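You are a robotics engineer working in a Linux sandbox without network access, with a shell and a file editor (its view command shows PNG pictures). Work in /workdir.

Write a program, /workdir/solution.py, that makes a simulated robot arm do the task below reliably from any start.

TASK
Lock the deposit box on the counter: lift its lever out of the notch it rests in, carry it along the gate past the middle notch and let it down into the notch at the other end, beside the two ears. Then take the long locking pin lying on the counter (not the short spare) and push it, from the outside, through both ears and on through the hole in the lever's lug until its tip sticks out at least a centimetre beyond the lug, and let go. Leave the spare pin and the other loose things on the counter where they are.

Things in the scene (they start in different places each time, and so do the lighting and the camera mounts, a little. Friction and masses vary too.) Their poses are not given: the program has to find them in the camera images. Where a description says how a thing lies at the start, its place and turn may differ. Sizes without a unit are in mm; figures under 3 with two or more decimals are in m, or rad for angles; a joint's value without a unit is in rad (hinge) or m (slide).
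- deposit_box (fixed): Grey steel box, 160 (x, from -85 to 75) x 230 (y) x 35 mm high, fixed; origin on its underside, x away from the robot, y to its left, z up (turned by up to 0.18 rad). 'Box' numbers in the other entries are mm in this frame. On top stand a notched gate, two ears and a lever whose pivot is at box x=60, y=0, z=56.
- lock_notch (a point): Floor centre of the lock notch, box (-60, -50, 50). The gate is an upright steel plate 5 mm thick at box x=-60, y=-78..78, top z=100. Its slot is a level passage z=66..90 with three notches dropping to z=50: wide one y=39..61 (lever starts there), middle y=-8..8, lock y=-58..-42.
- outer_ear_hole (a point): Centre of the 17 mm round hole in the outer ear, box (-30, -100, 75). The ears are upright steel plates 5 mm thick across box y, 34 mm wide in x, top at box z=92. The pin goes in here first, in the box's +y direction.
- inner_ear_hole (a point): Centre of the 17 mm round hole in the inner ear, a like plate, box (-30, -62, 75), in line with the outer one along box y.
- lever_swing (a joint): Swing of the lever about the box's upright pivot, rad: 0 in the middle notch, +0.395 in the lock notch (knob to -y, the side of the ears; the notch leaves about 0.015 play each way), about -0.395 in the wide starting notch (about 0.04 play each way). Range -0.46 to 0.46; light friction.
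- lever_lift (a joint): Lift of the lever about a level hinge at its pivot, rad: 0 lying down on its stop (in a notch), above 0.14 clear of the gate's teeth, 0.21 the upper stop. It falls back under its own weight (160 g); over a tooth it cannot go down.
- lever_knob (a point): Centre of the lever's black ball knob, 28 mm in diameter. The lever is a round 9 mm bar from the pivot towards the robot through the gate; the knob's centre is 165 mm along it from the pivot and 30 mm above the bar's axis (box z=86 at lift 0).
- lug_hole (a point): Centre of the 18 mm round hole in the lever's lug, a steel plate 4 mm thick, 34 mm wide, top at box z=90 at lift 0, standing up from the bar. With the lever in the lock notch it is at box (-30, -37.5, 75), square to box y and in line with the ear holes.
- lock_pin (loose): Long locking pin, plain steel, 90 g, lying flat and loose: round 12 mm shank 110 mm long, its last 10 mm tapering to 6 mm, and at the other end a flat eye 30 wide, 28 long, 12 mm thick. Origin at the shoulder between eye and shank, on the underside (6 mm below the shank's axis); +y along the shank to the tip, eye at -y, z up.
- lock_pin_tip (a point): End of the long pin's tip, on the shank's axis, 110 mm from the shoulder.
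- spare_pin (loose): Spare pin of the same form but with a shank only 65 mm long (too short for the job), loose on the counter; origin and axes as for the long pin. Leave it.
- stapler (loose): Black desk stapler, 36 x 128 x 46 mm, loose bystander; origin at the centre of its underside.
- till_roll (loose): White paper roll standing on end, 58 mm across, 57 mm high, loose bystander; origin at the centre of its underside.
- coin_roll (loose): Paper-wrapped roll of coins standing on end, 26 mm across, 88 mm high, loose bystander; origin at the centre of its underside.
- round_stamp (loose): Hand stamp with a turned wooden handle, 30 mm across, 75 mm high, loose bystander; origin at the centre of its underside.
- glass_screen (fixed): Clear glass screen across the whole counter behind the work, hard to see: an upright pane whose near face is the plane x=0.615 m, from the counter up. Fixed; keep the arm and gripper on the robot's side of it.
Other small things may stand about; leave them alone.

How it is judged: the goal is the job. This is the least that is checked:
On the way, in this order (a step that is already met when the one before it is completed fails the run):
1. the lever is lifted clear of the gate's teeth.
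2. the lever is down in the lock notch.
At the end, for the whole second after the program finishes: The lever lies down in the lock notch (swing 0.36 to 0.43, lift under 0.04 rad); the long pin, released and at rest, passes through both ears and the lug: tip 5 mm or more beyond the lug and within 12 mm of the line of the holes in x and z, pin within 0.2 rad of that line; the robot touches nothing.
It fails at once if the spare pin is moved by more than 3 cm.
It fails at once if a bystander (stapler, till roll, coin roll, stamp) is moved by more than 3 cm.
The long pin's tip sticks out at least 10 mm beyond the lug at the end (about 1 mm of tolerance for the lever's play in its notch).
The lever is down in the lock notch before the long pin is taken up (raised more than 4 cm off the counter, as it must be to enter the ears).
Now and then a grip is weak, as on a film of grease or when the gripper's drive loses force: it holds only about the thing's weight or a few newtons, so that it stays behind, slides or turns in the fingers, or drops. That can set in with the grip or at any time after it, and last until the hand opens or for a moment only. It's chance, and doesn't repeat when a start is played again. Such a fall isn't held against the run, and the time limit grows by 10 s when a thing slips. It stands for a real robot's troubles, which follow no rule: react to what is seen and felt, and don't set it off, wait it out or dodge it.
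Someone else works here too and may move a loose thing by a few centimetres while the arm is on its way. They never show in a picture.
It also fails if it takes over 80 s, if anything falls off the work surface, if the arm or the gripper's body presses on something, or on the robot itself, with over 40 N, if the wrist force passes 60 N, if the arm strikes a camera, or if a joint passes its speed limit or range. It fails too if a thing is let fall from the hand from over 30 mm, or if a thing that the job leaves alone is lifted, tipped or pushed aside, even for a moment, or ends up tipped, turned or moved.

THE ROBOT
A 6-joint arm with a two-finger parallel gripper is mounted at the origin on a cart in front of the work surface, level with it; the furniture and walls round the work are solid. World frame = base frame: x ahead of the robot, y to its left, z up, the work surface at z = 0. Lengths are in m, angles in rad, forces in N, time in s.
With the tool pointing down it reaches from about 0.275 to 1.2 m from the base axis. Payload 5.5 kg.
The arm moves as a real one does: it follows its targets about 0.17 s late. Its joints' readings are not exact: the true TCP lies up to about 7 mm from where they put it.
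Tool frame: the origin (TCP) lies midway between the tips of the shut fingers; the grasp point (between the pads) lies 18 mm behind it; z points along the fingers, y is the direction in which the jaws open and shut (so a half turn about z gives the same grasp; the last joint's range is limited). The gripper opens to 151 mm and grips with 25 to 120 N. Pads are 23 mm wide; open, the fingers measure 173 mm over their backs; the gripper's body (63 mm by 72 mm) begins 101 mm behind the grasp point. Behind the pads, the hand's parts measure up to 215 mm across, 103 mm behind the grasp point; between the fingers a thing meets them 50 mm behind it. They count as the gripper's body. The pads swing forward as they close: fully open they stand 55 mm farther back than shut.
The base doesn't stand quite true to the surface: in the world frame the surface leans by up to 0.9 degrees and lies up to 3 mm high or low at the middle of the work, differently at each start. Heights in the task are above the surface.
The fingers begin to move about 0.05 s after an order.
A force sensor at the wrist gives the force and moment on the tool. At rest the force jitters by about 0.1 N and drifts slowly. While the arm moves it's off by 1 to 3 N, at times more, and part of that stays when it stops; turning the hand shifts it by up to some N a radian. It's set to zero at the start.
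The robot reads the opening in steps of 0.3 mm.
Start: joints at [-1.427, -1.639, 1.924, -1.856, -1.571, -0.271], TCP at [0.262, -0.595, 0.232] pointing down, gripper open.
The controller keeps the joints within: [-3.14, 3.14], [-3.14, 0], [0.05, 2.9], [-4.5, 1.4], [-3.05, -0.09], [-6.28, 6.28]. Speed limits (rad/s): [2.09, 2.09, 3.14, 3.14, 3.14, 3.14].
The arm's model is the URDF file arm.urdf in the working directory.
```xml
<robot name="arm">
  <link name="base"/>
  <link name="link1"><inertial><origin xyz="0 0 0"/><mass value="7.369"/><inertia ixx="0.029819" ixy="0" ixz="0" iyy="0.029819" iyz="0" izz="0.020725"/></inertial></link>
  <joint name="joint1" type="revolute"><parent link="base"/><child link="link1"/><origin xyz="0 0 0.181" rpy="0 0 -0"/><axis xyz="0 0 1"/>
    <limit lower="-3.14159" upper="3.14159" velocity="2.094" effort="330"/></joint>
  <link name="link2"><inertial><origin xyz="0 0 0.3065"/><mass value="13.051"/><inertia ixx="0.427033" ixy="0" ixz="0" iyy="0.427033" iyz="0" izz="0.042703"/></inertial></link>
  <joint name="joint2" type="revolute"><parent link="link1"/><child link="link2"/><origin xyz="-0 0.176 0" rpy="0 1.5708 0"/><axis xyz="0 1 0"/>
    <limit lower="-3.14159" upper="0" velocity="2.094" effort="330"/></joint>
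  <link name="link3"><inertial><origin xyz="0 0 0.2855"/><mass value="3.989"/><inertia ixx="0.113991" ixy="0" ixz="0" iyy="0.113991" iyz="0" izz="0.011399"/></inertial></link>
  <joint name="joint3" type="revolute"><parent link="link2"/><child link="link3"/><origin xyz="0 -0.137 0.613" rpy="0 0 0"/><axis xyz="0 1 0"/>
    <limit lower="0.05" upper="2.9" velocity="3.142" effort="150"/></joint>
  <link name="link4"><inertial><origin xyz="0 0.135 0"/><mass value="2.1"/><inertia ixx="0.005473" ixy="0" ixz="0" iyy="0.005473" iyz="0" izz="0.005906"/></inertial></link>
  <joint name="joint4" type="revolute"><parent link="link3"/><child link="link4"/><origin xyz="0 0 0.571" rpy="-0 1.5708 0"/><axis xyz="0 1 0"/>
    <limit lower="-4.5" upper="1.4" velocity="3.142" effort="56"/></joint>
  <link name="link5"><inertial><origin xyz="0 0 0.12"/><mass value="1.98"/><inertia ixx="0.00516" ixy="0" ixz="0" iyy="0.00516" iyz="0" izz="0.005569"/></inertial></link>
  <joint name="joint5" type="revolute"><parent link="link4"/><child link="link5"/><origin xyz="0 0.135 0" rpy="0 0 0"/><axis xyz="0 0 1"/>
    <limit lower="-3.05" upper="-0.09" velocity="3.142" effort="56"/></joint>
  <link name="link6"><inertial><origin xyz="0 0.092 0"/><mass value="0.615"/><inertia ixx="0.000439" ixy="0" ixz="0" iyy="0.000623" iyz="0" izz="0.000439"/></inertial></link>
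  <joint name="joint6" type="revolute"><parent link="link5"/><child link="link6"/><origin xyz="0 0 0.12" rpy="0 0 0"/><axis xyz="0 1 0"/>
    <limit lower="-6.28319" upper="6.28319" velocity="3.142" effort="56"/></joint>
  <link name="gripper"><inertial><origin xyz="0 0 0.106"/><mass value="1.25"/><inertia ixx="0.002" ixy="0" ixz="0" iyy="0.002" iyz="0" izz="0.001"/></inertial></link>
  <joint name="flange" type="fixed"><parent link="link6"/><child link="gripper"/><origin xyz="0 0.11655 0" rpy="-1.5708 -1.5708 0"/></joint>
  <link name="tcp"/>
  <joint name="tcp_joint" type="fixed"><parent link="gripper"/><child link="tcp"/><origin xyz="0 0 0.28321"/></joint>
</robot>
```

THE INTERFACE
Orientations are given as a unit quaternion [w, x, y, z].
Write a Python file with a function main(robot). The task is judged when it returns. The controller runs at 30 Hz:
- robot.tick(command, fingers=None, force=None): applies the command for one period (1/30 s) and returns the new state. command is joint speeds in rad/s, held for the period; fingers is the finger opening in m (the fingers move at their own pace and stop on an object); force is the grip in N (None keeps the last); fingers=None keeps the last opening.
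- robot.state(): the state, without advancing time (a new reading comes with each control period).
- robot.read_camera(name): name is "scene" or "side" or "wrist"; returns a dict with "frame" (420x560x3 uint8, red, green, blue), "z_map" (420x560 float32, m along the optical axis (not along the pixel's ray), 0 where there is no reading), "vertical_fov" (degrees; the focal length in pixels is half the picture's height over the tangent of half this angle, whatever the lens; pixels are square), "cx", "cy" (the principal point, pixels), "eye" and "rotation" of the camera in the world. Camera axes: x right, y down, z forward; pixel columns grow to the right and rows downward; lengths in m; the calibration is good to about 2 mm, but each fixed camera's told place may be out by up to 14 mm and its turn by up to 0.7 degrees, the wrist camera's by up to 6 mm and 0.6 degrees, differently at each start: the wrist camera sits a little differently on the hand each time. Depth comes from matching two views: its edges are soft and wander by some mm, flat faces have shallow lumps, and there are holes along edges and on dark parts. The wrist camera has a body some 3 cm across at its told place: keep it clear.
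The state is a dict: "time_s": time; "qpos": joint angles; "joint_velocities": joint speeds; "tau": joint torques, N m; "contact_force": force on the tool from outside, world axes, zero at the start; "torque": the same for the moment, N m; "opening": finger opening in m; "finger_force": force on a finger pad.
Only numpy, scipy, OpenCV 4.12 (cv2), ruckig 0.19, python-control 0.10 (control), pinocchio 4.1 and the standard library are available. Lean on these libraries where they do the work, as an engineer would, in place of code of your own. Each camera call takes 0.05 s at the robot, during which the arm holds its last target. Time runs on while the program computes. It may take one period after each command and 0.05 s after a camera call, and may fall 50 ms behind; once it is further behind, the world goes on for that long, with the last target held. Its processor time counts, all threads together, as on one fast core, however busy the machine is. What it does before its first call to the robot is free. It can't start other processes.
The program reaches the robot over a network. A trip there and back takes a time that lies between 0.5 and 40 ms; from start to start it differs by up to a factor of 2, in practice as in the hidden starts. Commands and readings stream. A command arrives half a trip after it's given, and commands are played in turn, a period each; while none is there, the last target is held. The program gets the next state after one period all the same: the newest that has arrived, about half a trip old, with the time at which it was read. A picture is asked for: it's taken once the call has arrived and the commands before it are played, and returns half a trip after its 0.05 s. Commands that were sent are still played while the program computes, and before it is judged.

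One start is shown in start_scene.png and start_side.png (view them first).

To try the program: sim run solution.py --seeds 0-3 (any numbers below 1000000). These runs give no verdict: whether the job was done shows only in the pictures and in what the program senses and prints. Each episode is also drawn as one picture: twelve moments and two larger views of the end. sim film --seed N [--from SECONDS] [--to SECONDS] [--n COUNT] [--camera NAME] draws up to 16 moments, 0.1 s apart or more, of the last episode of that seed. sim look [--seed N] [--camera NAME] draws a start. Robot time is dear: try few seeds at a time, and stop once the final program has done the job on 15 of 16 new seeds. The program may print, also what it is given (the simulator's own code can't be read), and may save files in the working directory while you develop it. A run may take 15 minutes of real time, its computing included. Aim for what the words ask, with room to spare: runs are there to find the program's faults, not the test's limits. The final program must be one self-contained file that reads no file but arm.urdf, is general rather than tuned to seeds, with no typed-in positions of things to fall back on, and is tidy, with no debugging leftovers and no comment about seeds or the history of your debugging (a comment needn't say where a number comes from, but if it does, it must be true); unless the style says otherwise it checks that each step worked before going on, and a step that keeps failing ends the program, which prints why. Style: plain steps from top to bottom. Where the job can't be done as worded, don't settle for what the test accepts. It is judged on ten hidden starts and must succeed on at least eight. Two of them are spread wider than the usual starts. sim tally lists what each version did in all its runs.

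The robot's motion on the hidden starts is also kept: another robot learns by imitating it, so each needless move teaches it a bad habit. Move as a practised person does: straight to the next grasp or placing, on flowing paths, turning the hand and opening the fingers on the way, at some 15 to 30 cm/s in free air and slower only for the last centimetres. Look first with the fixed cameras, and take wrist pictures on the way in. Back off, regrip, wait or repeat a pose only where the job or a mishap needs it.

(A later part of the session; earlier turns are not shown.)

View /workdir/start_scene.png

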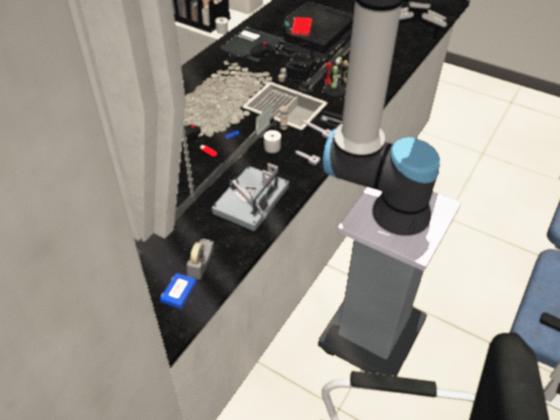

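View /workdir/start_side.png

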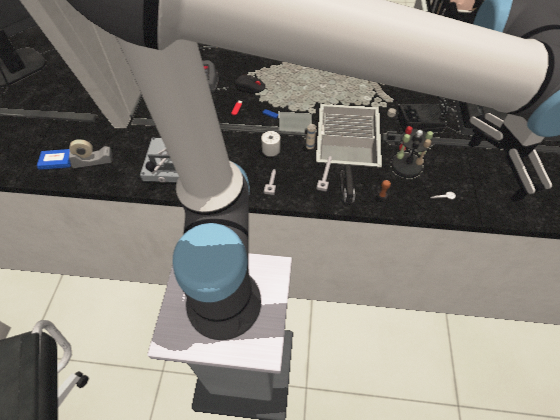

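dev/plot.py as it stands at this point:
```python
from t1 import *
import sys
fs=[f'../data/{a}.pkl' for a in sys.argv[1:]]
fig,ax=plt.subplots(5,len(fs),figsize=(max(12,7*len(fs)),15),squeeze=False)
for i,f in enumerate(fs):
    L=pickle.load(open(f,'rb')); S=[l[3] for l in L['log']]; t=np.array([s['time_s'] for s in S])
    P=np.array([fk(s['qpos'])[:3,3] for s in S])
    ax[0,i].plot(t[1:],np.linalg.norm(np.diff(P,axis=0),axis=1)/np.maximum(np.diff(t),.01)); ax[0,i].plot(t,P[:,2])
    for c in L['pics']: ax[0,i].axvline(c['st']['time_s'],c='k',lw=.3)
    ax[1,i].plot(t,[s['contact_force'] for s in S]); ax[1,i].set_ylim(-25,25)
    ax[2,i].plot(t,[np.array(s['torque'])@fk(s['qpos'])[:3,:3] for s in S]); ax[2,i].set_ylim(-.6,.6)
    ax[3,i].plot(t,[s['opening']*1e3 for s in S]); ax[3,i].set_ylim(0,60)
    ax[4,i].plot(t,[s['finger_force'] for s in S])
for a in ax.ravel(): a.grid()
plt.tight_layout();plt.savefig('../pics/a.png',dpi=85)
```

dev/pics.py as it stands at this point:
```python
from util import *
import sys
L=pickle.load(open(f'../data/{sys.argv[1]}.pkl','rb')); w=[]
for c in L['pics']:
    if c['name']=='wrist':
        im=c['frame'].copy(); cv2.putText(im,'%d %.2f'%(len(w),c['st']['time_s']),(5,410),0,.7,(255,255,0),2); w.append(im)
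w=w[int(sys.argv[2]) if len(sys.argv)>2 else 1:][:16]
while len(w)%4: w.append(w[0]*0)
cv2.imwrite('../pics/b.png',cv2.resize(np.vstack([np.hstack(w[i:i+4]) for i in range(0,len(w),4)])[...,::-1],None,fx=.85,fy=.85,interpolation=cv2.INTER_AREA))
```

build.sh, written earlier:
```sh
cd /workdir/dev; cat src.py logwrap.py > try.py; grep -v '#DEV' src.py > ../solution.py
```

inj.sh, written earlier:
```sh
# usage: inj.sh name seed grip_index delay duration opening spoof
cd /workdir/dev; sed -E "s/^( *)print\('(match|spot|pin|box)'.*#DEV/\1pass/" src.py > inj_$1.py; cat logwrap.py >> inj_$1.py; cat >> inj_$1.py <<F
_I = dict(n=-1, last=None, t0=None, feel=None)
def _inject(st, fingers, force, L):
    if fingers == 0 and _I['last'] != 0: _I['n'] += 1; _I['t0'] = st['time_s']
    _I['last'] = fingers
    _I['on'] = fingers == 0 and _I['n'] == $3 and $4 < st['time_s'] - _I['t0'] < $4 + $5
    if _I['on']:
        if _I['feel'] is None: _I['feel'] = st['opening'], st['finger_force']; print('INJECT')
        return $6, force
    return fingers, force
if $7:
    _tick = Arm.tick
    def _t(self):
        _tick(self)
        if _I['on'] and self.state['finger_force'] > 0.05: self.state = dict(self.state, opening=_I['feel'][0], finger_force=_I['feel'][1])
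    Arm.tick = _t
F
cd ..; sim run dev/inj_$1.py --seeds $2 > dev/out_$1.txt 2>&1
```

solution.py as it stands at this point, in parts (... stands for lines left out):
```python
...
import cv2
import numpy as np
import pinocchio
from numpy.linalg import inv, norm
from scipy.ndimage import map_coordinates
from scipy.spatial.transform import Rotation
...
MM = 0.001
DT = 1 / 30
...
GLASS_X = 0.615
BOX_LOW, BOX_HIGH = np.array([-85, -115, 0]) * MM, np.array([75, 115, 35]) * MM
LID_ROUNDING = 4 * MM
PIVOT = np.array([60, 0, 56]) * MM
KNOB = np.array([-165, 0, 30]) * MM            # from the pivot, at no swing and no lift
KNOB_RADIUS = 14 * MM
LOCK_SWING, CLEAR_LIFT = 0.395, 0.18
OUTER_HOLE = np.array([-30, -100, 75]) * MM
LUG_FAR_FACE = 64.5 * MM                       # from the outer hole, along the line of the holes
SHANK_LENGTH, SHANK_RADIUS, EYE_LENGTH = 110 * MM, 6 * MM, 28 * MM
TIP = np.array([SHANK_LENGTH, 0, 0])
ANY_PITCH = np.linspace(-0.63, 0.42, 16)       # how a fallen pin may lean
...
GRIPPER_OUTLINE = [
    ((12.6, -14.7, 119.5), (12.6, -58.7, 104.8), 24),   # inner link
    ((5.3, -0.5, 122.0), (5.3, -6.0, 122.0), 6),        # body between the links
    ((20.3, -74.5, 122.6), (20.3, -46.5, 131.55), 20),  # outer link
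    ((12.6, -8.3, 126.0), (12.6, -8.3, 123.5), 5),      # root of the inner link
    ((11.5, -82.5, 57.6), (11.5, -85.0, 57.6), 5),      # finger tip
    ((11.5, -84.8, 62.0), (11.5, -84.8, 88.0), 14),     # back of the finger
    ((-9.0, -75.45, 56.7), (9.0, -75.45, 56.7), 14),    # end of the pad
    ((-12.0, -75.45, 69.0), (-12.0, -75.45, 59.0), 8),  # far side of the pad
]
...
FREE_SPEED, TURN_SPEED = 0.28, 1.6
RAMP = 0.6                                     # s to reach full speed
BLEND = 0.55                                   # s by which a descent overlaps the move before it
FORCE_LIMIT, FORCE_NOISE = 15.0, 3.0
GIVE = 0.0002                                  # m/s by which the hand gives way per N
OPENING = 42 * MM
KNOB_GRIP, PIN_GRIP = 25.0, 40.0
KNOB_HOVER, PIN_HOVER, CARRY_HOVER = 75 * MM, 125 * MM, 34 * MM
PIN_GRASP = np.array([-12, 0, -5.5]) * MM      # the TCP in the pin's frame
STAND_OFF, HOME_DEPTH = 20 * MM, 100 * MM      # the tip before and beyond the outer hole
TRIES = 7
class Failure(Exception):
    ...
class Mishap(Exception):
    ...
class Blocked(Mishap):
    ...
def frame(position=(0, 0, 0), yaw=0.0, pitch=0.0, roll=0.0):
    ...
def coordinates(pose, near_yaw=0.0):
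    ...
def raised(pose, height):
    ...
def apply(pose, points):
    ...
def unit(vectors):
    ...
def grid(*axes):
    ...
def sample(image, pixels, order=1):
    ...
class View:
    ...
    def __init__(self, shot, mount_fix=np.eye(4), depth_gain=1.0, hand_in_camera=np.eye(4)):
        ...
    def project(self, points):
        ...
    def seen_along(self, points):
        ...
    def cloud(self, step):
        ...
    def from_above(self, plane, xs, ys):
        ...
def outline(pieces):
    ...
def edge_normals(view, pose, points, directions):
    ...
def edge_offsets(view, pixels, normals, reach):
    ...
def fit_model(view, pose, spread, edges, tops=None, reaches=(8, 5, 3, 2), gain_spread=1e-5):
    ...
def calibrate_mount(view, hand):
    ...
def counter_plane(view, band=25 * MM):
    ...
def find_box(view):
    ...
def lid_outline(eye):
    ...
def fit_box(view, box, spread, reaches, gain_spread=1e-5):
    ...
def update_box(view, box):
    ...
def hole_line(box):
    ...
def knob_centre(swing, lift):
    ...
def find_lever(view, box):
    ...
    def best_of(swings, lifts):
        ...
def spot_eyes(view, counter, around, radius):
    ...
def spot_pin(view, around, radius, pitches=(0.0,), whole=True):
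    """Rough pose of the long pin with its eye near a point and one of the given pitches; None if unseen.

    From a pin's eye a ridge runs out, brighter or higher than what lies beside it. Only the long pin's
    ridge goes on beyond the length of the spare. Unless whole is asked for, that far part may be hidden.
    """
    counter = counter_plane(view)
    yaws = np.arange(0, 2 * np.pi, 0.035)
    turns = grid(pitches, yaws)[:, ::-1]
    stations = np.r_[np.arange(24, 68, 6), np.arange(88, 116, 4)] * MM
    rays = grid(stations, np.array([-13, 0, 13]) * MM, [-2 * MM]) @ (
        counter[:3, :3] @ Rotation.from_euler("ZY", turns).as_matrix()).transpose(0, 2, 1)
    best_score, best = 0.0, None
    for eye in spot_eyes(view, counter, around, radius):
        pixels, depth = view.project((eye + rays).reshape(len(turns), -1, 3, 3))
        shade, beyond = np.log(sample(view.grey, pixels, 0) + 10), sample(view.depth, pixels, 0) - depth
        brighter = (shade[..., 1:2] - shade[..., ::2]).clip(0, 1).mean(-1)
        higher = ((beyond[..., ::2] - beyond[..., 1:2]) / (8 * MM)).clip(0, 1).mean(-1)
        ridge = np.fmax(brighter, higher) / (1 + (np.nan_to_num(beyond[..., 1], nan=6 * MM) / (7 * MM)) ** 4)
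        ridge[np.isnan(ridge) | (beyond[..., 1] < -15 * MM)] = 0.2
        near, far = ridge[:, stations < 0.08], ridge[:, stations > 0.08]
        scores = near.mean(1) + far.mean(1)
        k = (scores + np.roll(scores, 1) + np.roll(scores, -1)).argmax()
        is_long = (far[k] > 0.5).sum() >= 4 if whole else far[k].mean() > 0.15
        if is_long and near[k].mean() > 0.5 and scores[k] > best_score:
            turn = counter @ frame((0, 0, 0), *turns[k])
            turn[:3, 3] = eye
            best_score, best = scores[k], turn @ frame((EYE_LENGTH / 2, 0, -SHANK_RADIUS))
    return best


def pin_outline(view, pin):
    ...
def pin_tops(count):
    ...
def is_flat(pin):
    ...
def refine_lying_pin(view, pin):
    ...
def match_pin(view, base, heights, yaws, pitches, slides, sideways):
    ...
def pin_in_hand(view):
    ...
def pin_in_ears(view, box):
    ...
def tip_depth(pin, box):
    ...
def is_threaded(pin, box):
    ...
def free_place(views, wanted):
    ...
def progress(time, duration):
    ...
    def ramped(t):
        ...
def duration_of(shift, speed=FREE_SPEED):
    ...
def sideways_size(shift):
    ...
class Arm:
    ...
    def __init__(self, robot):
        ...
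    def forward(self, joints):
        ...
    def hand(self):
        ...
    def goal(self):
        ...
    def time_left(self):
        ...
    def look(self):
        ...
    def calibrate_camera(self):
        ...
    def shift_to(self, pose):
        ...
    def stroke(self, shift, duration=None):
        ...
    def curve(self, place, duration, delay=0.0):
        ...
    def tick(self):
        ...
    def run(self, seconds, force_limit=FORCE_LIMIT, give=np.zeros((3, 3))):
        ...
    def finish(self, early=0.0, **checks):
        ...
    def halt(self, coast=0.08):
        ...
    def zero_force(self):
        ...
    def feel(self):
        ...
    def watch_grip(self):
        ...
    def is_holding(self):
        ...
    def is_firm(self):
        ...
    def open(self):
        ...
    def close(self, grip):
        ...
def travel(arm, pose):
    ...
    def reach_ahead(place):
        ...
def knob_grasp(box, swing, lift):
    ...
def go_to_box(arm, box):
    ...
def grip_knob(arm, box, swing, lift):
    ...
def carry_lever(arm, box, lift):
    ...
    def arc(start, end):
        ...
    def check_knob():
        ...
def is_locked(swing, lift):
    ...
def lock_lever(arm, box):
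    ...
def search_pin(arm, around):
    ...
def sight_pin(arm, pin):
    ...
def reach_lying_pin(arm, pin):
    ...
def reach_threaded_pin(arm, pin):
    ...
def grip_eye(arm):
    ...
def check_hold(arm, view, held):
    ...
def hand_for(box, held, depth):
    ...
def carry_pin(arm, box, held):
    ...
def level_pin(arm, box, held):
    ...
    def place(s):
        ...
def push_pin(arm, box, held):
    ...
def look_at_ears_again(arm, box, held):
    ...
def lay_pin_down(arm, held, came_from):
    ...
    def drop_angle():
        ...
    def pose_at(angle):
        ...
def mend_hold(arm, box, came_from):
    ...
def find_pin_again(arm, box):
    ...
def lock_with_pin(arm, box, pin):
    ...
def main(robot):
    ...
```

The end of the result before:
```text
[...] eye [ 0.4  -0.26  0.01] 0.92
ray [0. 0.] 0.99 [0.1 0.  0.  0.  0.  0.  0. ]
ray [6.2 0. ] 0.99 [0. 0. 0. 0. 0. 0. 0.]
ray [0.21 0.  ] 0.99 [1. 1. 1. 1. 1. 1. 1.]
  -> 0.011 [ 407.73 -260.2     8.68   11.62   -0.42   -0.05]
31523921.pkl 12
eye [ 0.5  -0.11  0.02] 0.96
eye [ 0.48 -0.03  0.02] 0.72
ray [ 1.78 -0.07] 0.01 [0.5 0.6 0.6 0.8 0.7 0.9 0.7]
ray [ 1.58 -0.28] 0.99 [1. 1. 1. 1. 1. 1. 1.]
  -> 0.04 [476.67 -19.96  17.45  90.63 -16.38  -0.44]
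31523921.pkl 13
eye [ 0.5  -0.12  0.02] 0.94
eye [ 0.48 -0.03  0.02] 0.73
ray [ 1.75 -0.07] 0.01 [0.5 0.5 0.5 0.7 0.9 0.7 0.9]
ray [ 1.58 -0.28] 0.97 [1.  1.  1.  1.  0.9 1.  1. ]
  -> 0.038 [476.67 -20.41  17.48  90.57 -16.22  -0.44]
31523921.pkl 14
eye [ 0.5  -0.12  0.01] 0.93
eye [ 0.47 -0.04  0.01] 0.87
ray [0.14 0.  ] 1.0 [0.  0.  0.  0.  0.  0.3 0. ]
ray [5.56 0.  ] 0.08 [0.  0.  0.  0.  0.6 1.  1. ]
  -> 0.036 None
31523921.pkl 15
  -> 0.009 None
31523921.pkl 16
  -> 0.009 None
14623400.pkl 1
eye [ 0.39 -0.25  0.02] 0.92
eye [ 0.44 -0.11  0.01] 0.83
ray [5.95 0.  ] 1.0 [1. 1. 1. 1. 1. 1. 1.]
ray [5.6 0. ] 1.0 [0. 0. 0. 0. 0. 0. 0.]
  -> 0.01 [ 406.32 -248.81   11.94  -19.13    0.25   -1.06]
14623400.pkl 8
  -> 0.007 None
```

```bash
cd /workdir/dev; sed -i 's/near\[k\].mean() > 0.5/near[k].mean() > 0.6/' src.py; sh build.sh
sh inj.sh a 6 1 1.4 0.2 0.036 False; sh inj.sh c 5 1 3.3 0.25 0.036 False; sh inj.sh e 7 1 3.95 0.25 0.036 False; sh inj.sh f 8 0 1.3 99 0.0279 True; sh inj.sh g 5 0 0.3 99 0.0280 True;  tail -n 70 out_[acefg].txt
```

```text
==> out_a.txt <==
seed 6: ran (24.75 s, 0.18 s of it while the program computed)
  peaks (forces smoothed over 0.04 s; joint_speed as a share of its limit): {'wrist_N': 15.66, 'joint_speed': 0.35}
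  printed:
    4.14 lever -0.372 0.005 16.8
    5.92 lever -0.376 0.14 17.2
    7.31 lever 0.316 0.165 17.2
    8.43 lever 0.392 0.0 15.5
    12.77 Pin: the grip slipped
    12.85 held 12.5 0.0 5.1 -0.0 0.5 -0.0
    13.07 held 12.6 0.0 5.1 -0.0 0.0 -0.0
    13.50 INJECT
    14.18 end -358.6 15.7 -72.1 -79.2 0.5 -0.2 -0.03635792473298692
    15.40 Pin: the grip slipped
    15.49 held 12.5 -0.0 5.3 -0.0 0.3 -0.0
    15.71 held 12.4 -0.0 5.5 -0.0 0.1 -0.0
    16.78 end -358.9 15.7 -72.2 -79.2 0.5 -0.1 -0.03636592770126583
    18.22 held 12.4 0.0 5.0 -0.0 0.0 -0.0
    19.68 held 12.3 0.0 4.7 0.0 -0.1 -0.0
    20.66 held 12.4 0.0 5.0 0.0 0.3 -0.0
    23.38 end -11.9 -1.6 -2.9 -0.3 0.3 -0.0 0.033641969383946105
    23.38 lever 0.392 -0.005 18.8
    23.38 Locked: the pin's tip stands 34 mm beyond the lug.
    23.38 r_1799221641379190969
seed 6 drawn, picture: /workdir/pics/film_53_6.png
1 run

==> out_c.txt <==
seed 5: stopped at 17.84 s: the force at the wrist passed 60 N (17.84 s, 0.07 s of it while the program computed)
  peaks (forces smoothed over 0.04 s; joint_speed as a share of its limit): {'wrist_N': 71.91, 'joint_speed': 0.35}
  printed:
    4.16 lever -0.416 0.0 15.6
    5.93 lever -0.404 0.145 17.2
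    7.38 lever 0.32 0.17 16.4
    8.49 lever 0.384 -0.005 14.3
    12.90 held 12.6 -0.0 5.4 -0.0 0.2 -0.0
    13.53 Pin: the grip slipped
    13.61 held 12.1 -0.0 2.6 0.0 5.5 0.0
    13.82 held 12.1 -0.0 2.5 0.0 5.6 0.0
    14.40 held 12.0 -0.0 2.5 0.0 5.3 0.0
    15.22 held 12.2 -0.0 2.6 0.0 5.5 0.0
    15.35 INJECT
    15.65 Pin: the grip slipped
    16.68 end -133.4 -4.5 -71.5 0.9 0.3 0.2 -0.08765098689977667
seed 5 drawn, picture: /workdir/pics/film_54_5.png
1 run

==> out_e.txt <==
seed 7: ran (25.9 s, 0.14 s of it while the program computed)
  peaks (forces smoothed over 0.04 s; joint_speed as a share of its limit): {'wrist_N': 15.17, 'joint_speed': 0.34}
  printed:
    4.24 lever -0.412 -0.01 16.2
    6.03 lever -0.404 0.145 15.7
    7.47 lever 0.336 0.17 17.9
    8.59 lever 0.388 0.0 16.5
    13.15 held 12.6 0.0 5.3 0.1 0.2 0.0
    14.57 held 12.7 0.0 5.5 0.1 0.3 -0.0
    14.83 Pin: the grip slipped
    14.92 held 11.8 0.0 1.3 0.0 7.1 0.0
    15.13 held 11.8 0.0 1.1 0.0 7.0 0.0
    15.72 held 11.9 0.0 1.3 0.0 7.2 0.0
    16.22 INJECT
    16.52 Pin: the grip slipped
    17.52 end -118.6 0.8 -64.4 0.2 -15.7 0.0 -0.08613764819826351
    20.22 held 12.3 0.0 4.5 -0.0 0.1 0.0
    20.80 held 12.4 -0.0 4.8 -0.0 0.1 -0.0
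    21.78 held 12.5 -0.0 4.9 -0.0 0.4 -0.0
    24.50 end -12.2 0.6 -3.6 -1.9 0.2 0.0 0.03325140758153276
    24.50 lever 0.404 -0.01 18.7
    24.50 Locked: the pin's tip stands 33 mm beyond the lug.
    24.50 r_1799221721642267308
seed 7 drawn, picture: /workdir/pics/film_55_7.png
1 run

==> out_f.txt <==
seed 8: ran (24.6 s, 0.1 s of it while the program computed)
  peaks (forces smoothed over 0.04 s; joint_speed as a share of its limit): {'wrist_N': 13.69, 'joint_speed': 0.51}; upsets: ['lock_pin was moved 16 mm at 12.6 s']
  printed:
    4.22 lever -0.36 0.0 16.4
    6.01 lever -0.364 0.14 16.6
    6.28 INJECT
    6.97 Lever: the grip slipped
    7.22 lever 0.0 -0.005 18.0
    7.83 lever -0.004 0.0 16.3
    9.31 lever -0.02 0.14 15.3
    10.19 lever 0.324 0.165 17.4
    11.34 lever 0.376 0.0 15.3
    15.32 Pin: the grip slipped
    15.41 held 11.9 -0.1 5.1 0.0 0.6 0.0
    15.62 held 11.9 -0.1 5.2 0.0 0.2 0.0
    16.23 Pin: the grip slipped
    16.31 held 11.6 -0.1 3.1 0.0 3.1 0.0
    16.52 held 11.7 -0.1 3.4 0.0 3.3 0.0
    17.10 held 11.7 -0.1 3.4 0.0 3.2 0.0
    18.27 held 11.5 -0.0 3.1 -0.0 3.2 -0.0
    19.52 held 11.7 0.0 3.6 -0.0 3.5 -0.0
    20.51 held 11.5 0.0 3.3 0.0 3.3 0.0
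    23.24 end -11.4 0.0 -4.1 0.1 -0.2 0.0 0.03405617404795974
    23.24 lever 0.412 -0.01 18.7
    23.24 Locked: the pin's tip stands 34 mm beyond the lug.
    23.24 r_1799221772229650201
seed 8 drawn, picture: /workdir/pics/film_56_8.png
1 run

==> out_g.txt <==
seed 5: ran (21.54 s, 0.06 s of it while the program computed)
  peaks (forces smoothed over 0.04 s; joint_speed as a share of its limit): {'wrist_N': 14.34, 'joint_speed': 0.35}
  printed:
    4.16 lever -0.416 0.0 15.6
    5.22 INJECT
    5.79 Lever: the grip slipped
    5.87 lever -0.412 0.0 15.1
    6.11 lever -0.416 -0.005 14.8
    6.72 lever -0.4 0.0 14.1
    8.21 lever -0.392 0.145 16.3
    9.62 lever 0.312 0.17 16.6
    10.77 lever 0.38 0.0 15.2
    15.17 held 12.7 -0.0 5.5 -0.0 0.3 -0.0
    16.52 held 12.6 -0.0 5.2 0.0 0.1 0.0
    17.50 held 12.6 -0.0 5.3 0.0 0.2 0.0
    20.18 end -10.4 6.5 -3.4 2.0 -0.3 -0.0 0.035299245566811174
    20.18 lever 0.4 -0.015 17.9
    20.18 Locked: the pin's tip stands 35 mm beyond the lug.
    20.18 r_1799221817091934378
seed 5 drawn, picture: /workdir/pics/film_57_5.png
1 run
```

```bash
cd /workdir; sh dev/build.sh; ls pics | tail -30 | tr '\n' ' '
```

View /workdir/pics/film_54_5.png

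```text
film_36_1.png film_36_2.png film_42_1.png film_42_2.png film_42_3.png film_42_4.png film_42_5.png film_42_6.png film_48_10.png film_48_5.png film_48_6.png film_48_7.png film_48_8.png film_48_9.png film_49_6.png film_50_7.png film_51_5.png film_52_9.png film_53_6.png film_54_5.png film_55_7.png film_56_8.png film_57_5.png film_9_0.png film_9_1.png film_9_2.png look_1.png look_2.png part_0_6.png part_1_5.png
```

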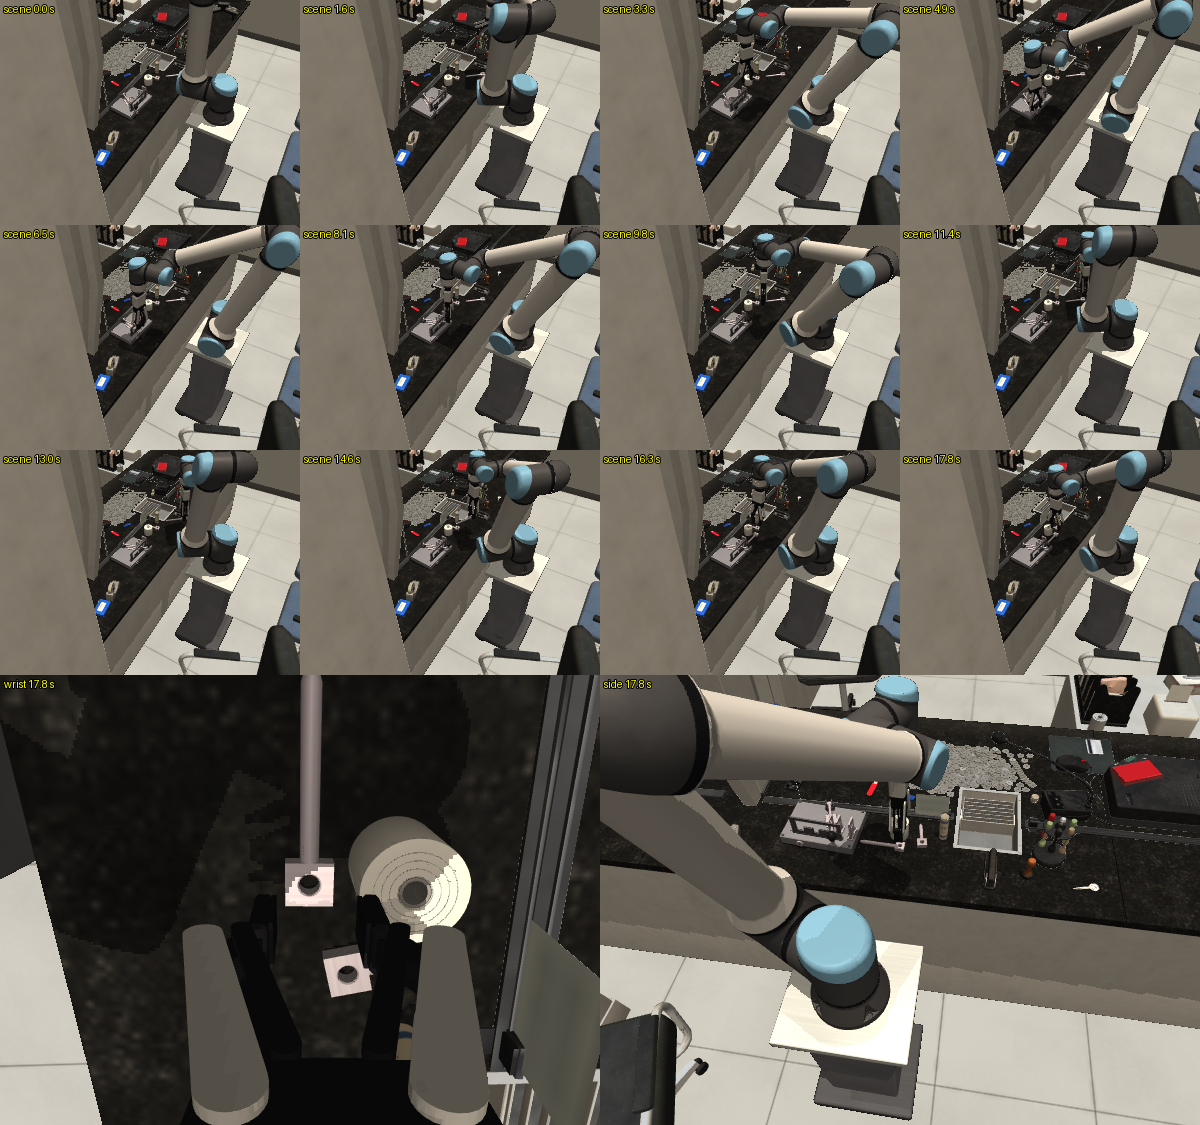

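```bash
cd /workdir/dev; python3 plot.py r_1799221641379190969 r_1799221721642267308 r_1799221772229650201; python3 pics.py r_1799221817091934378 8
```

View /workdir/pics/a.png

View /workdir/pics/b.png

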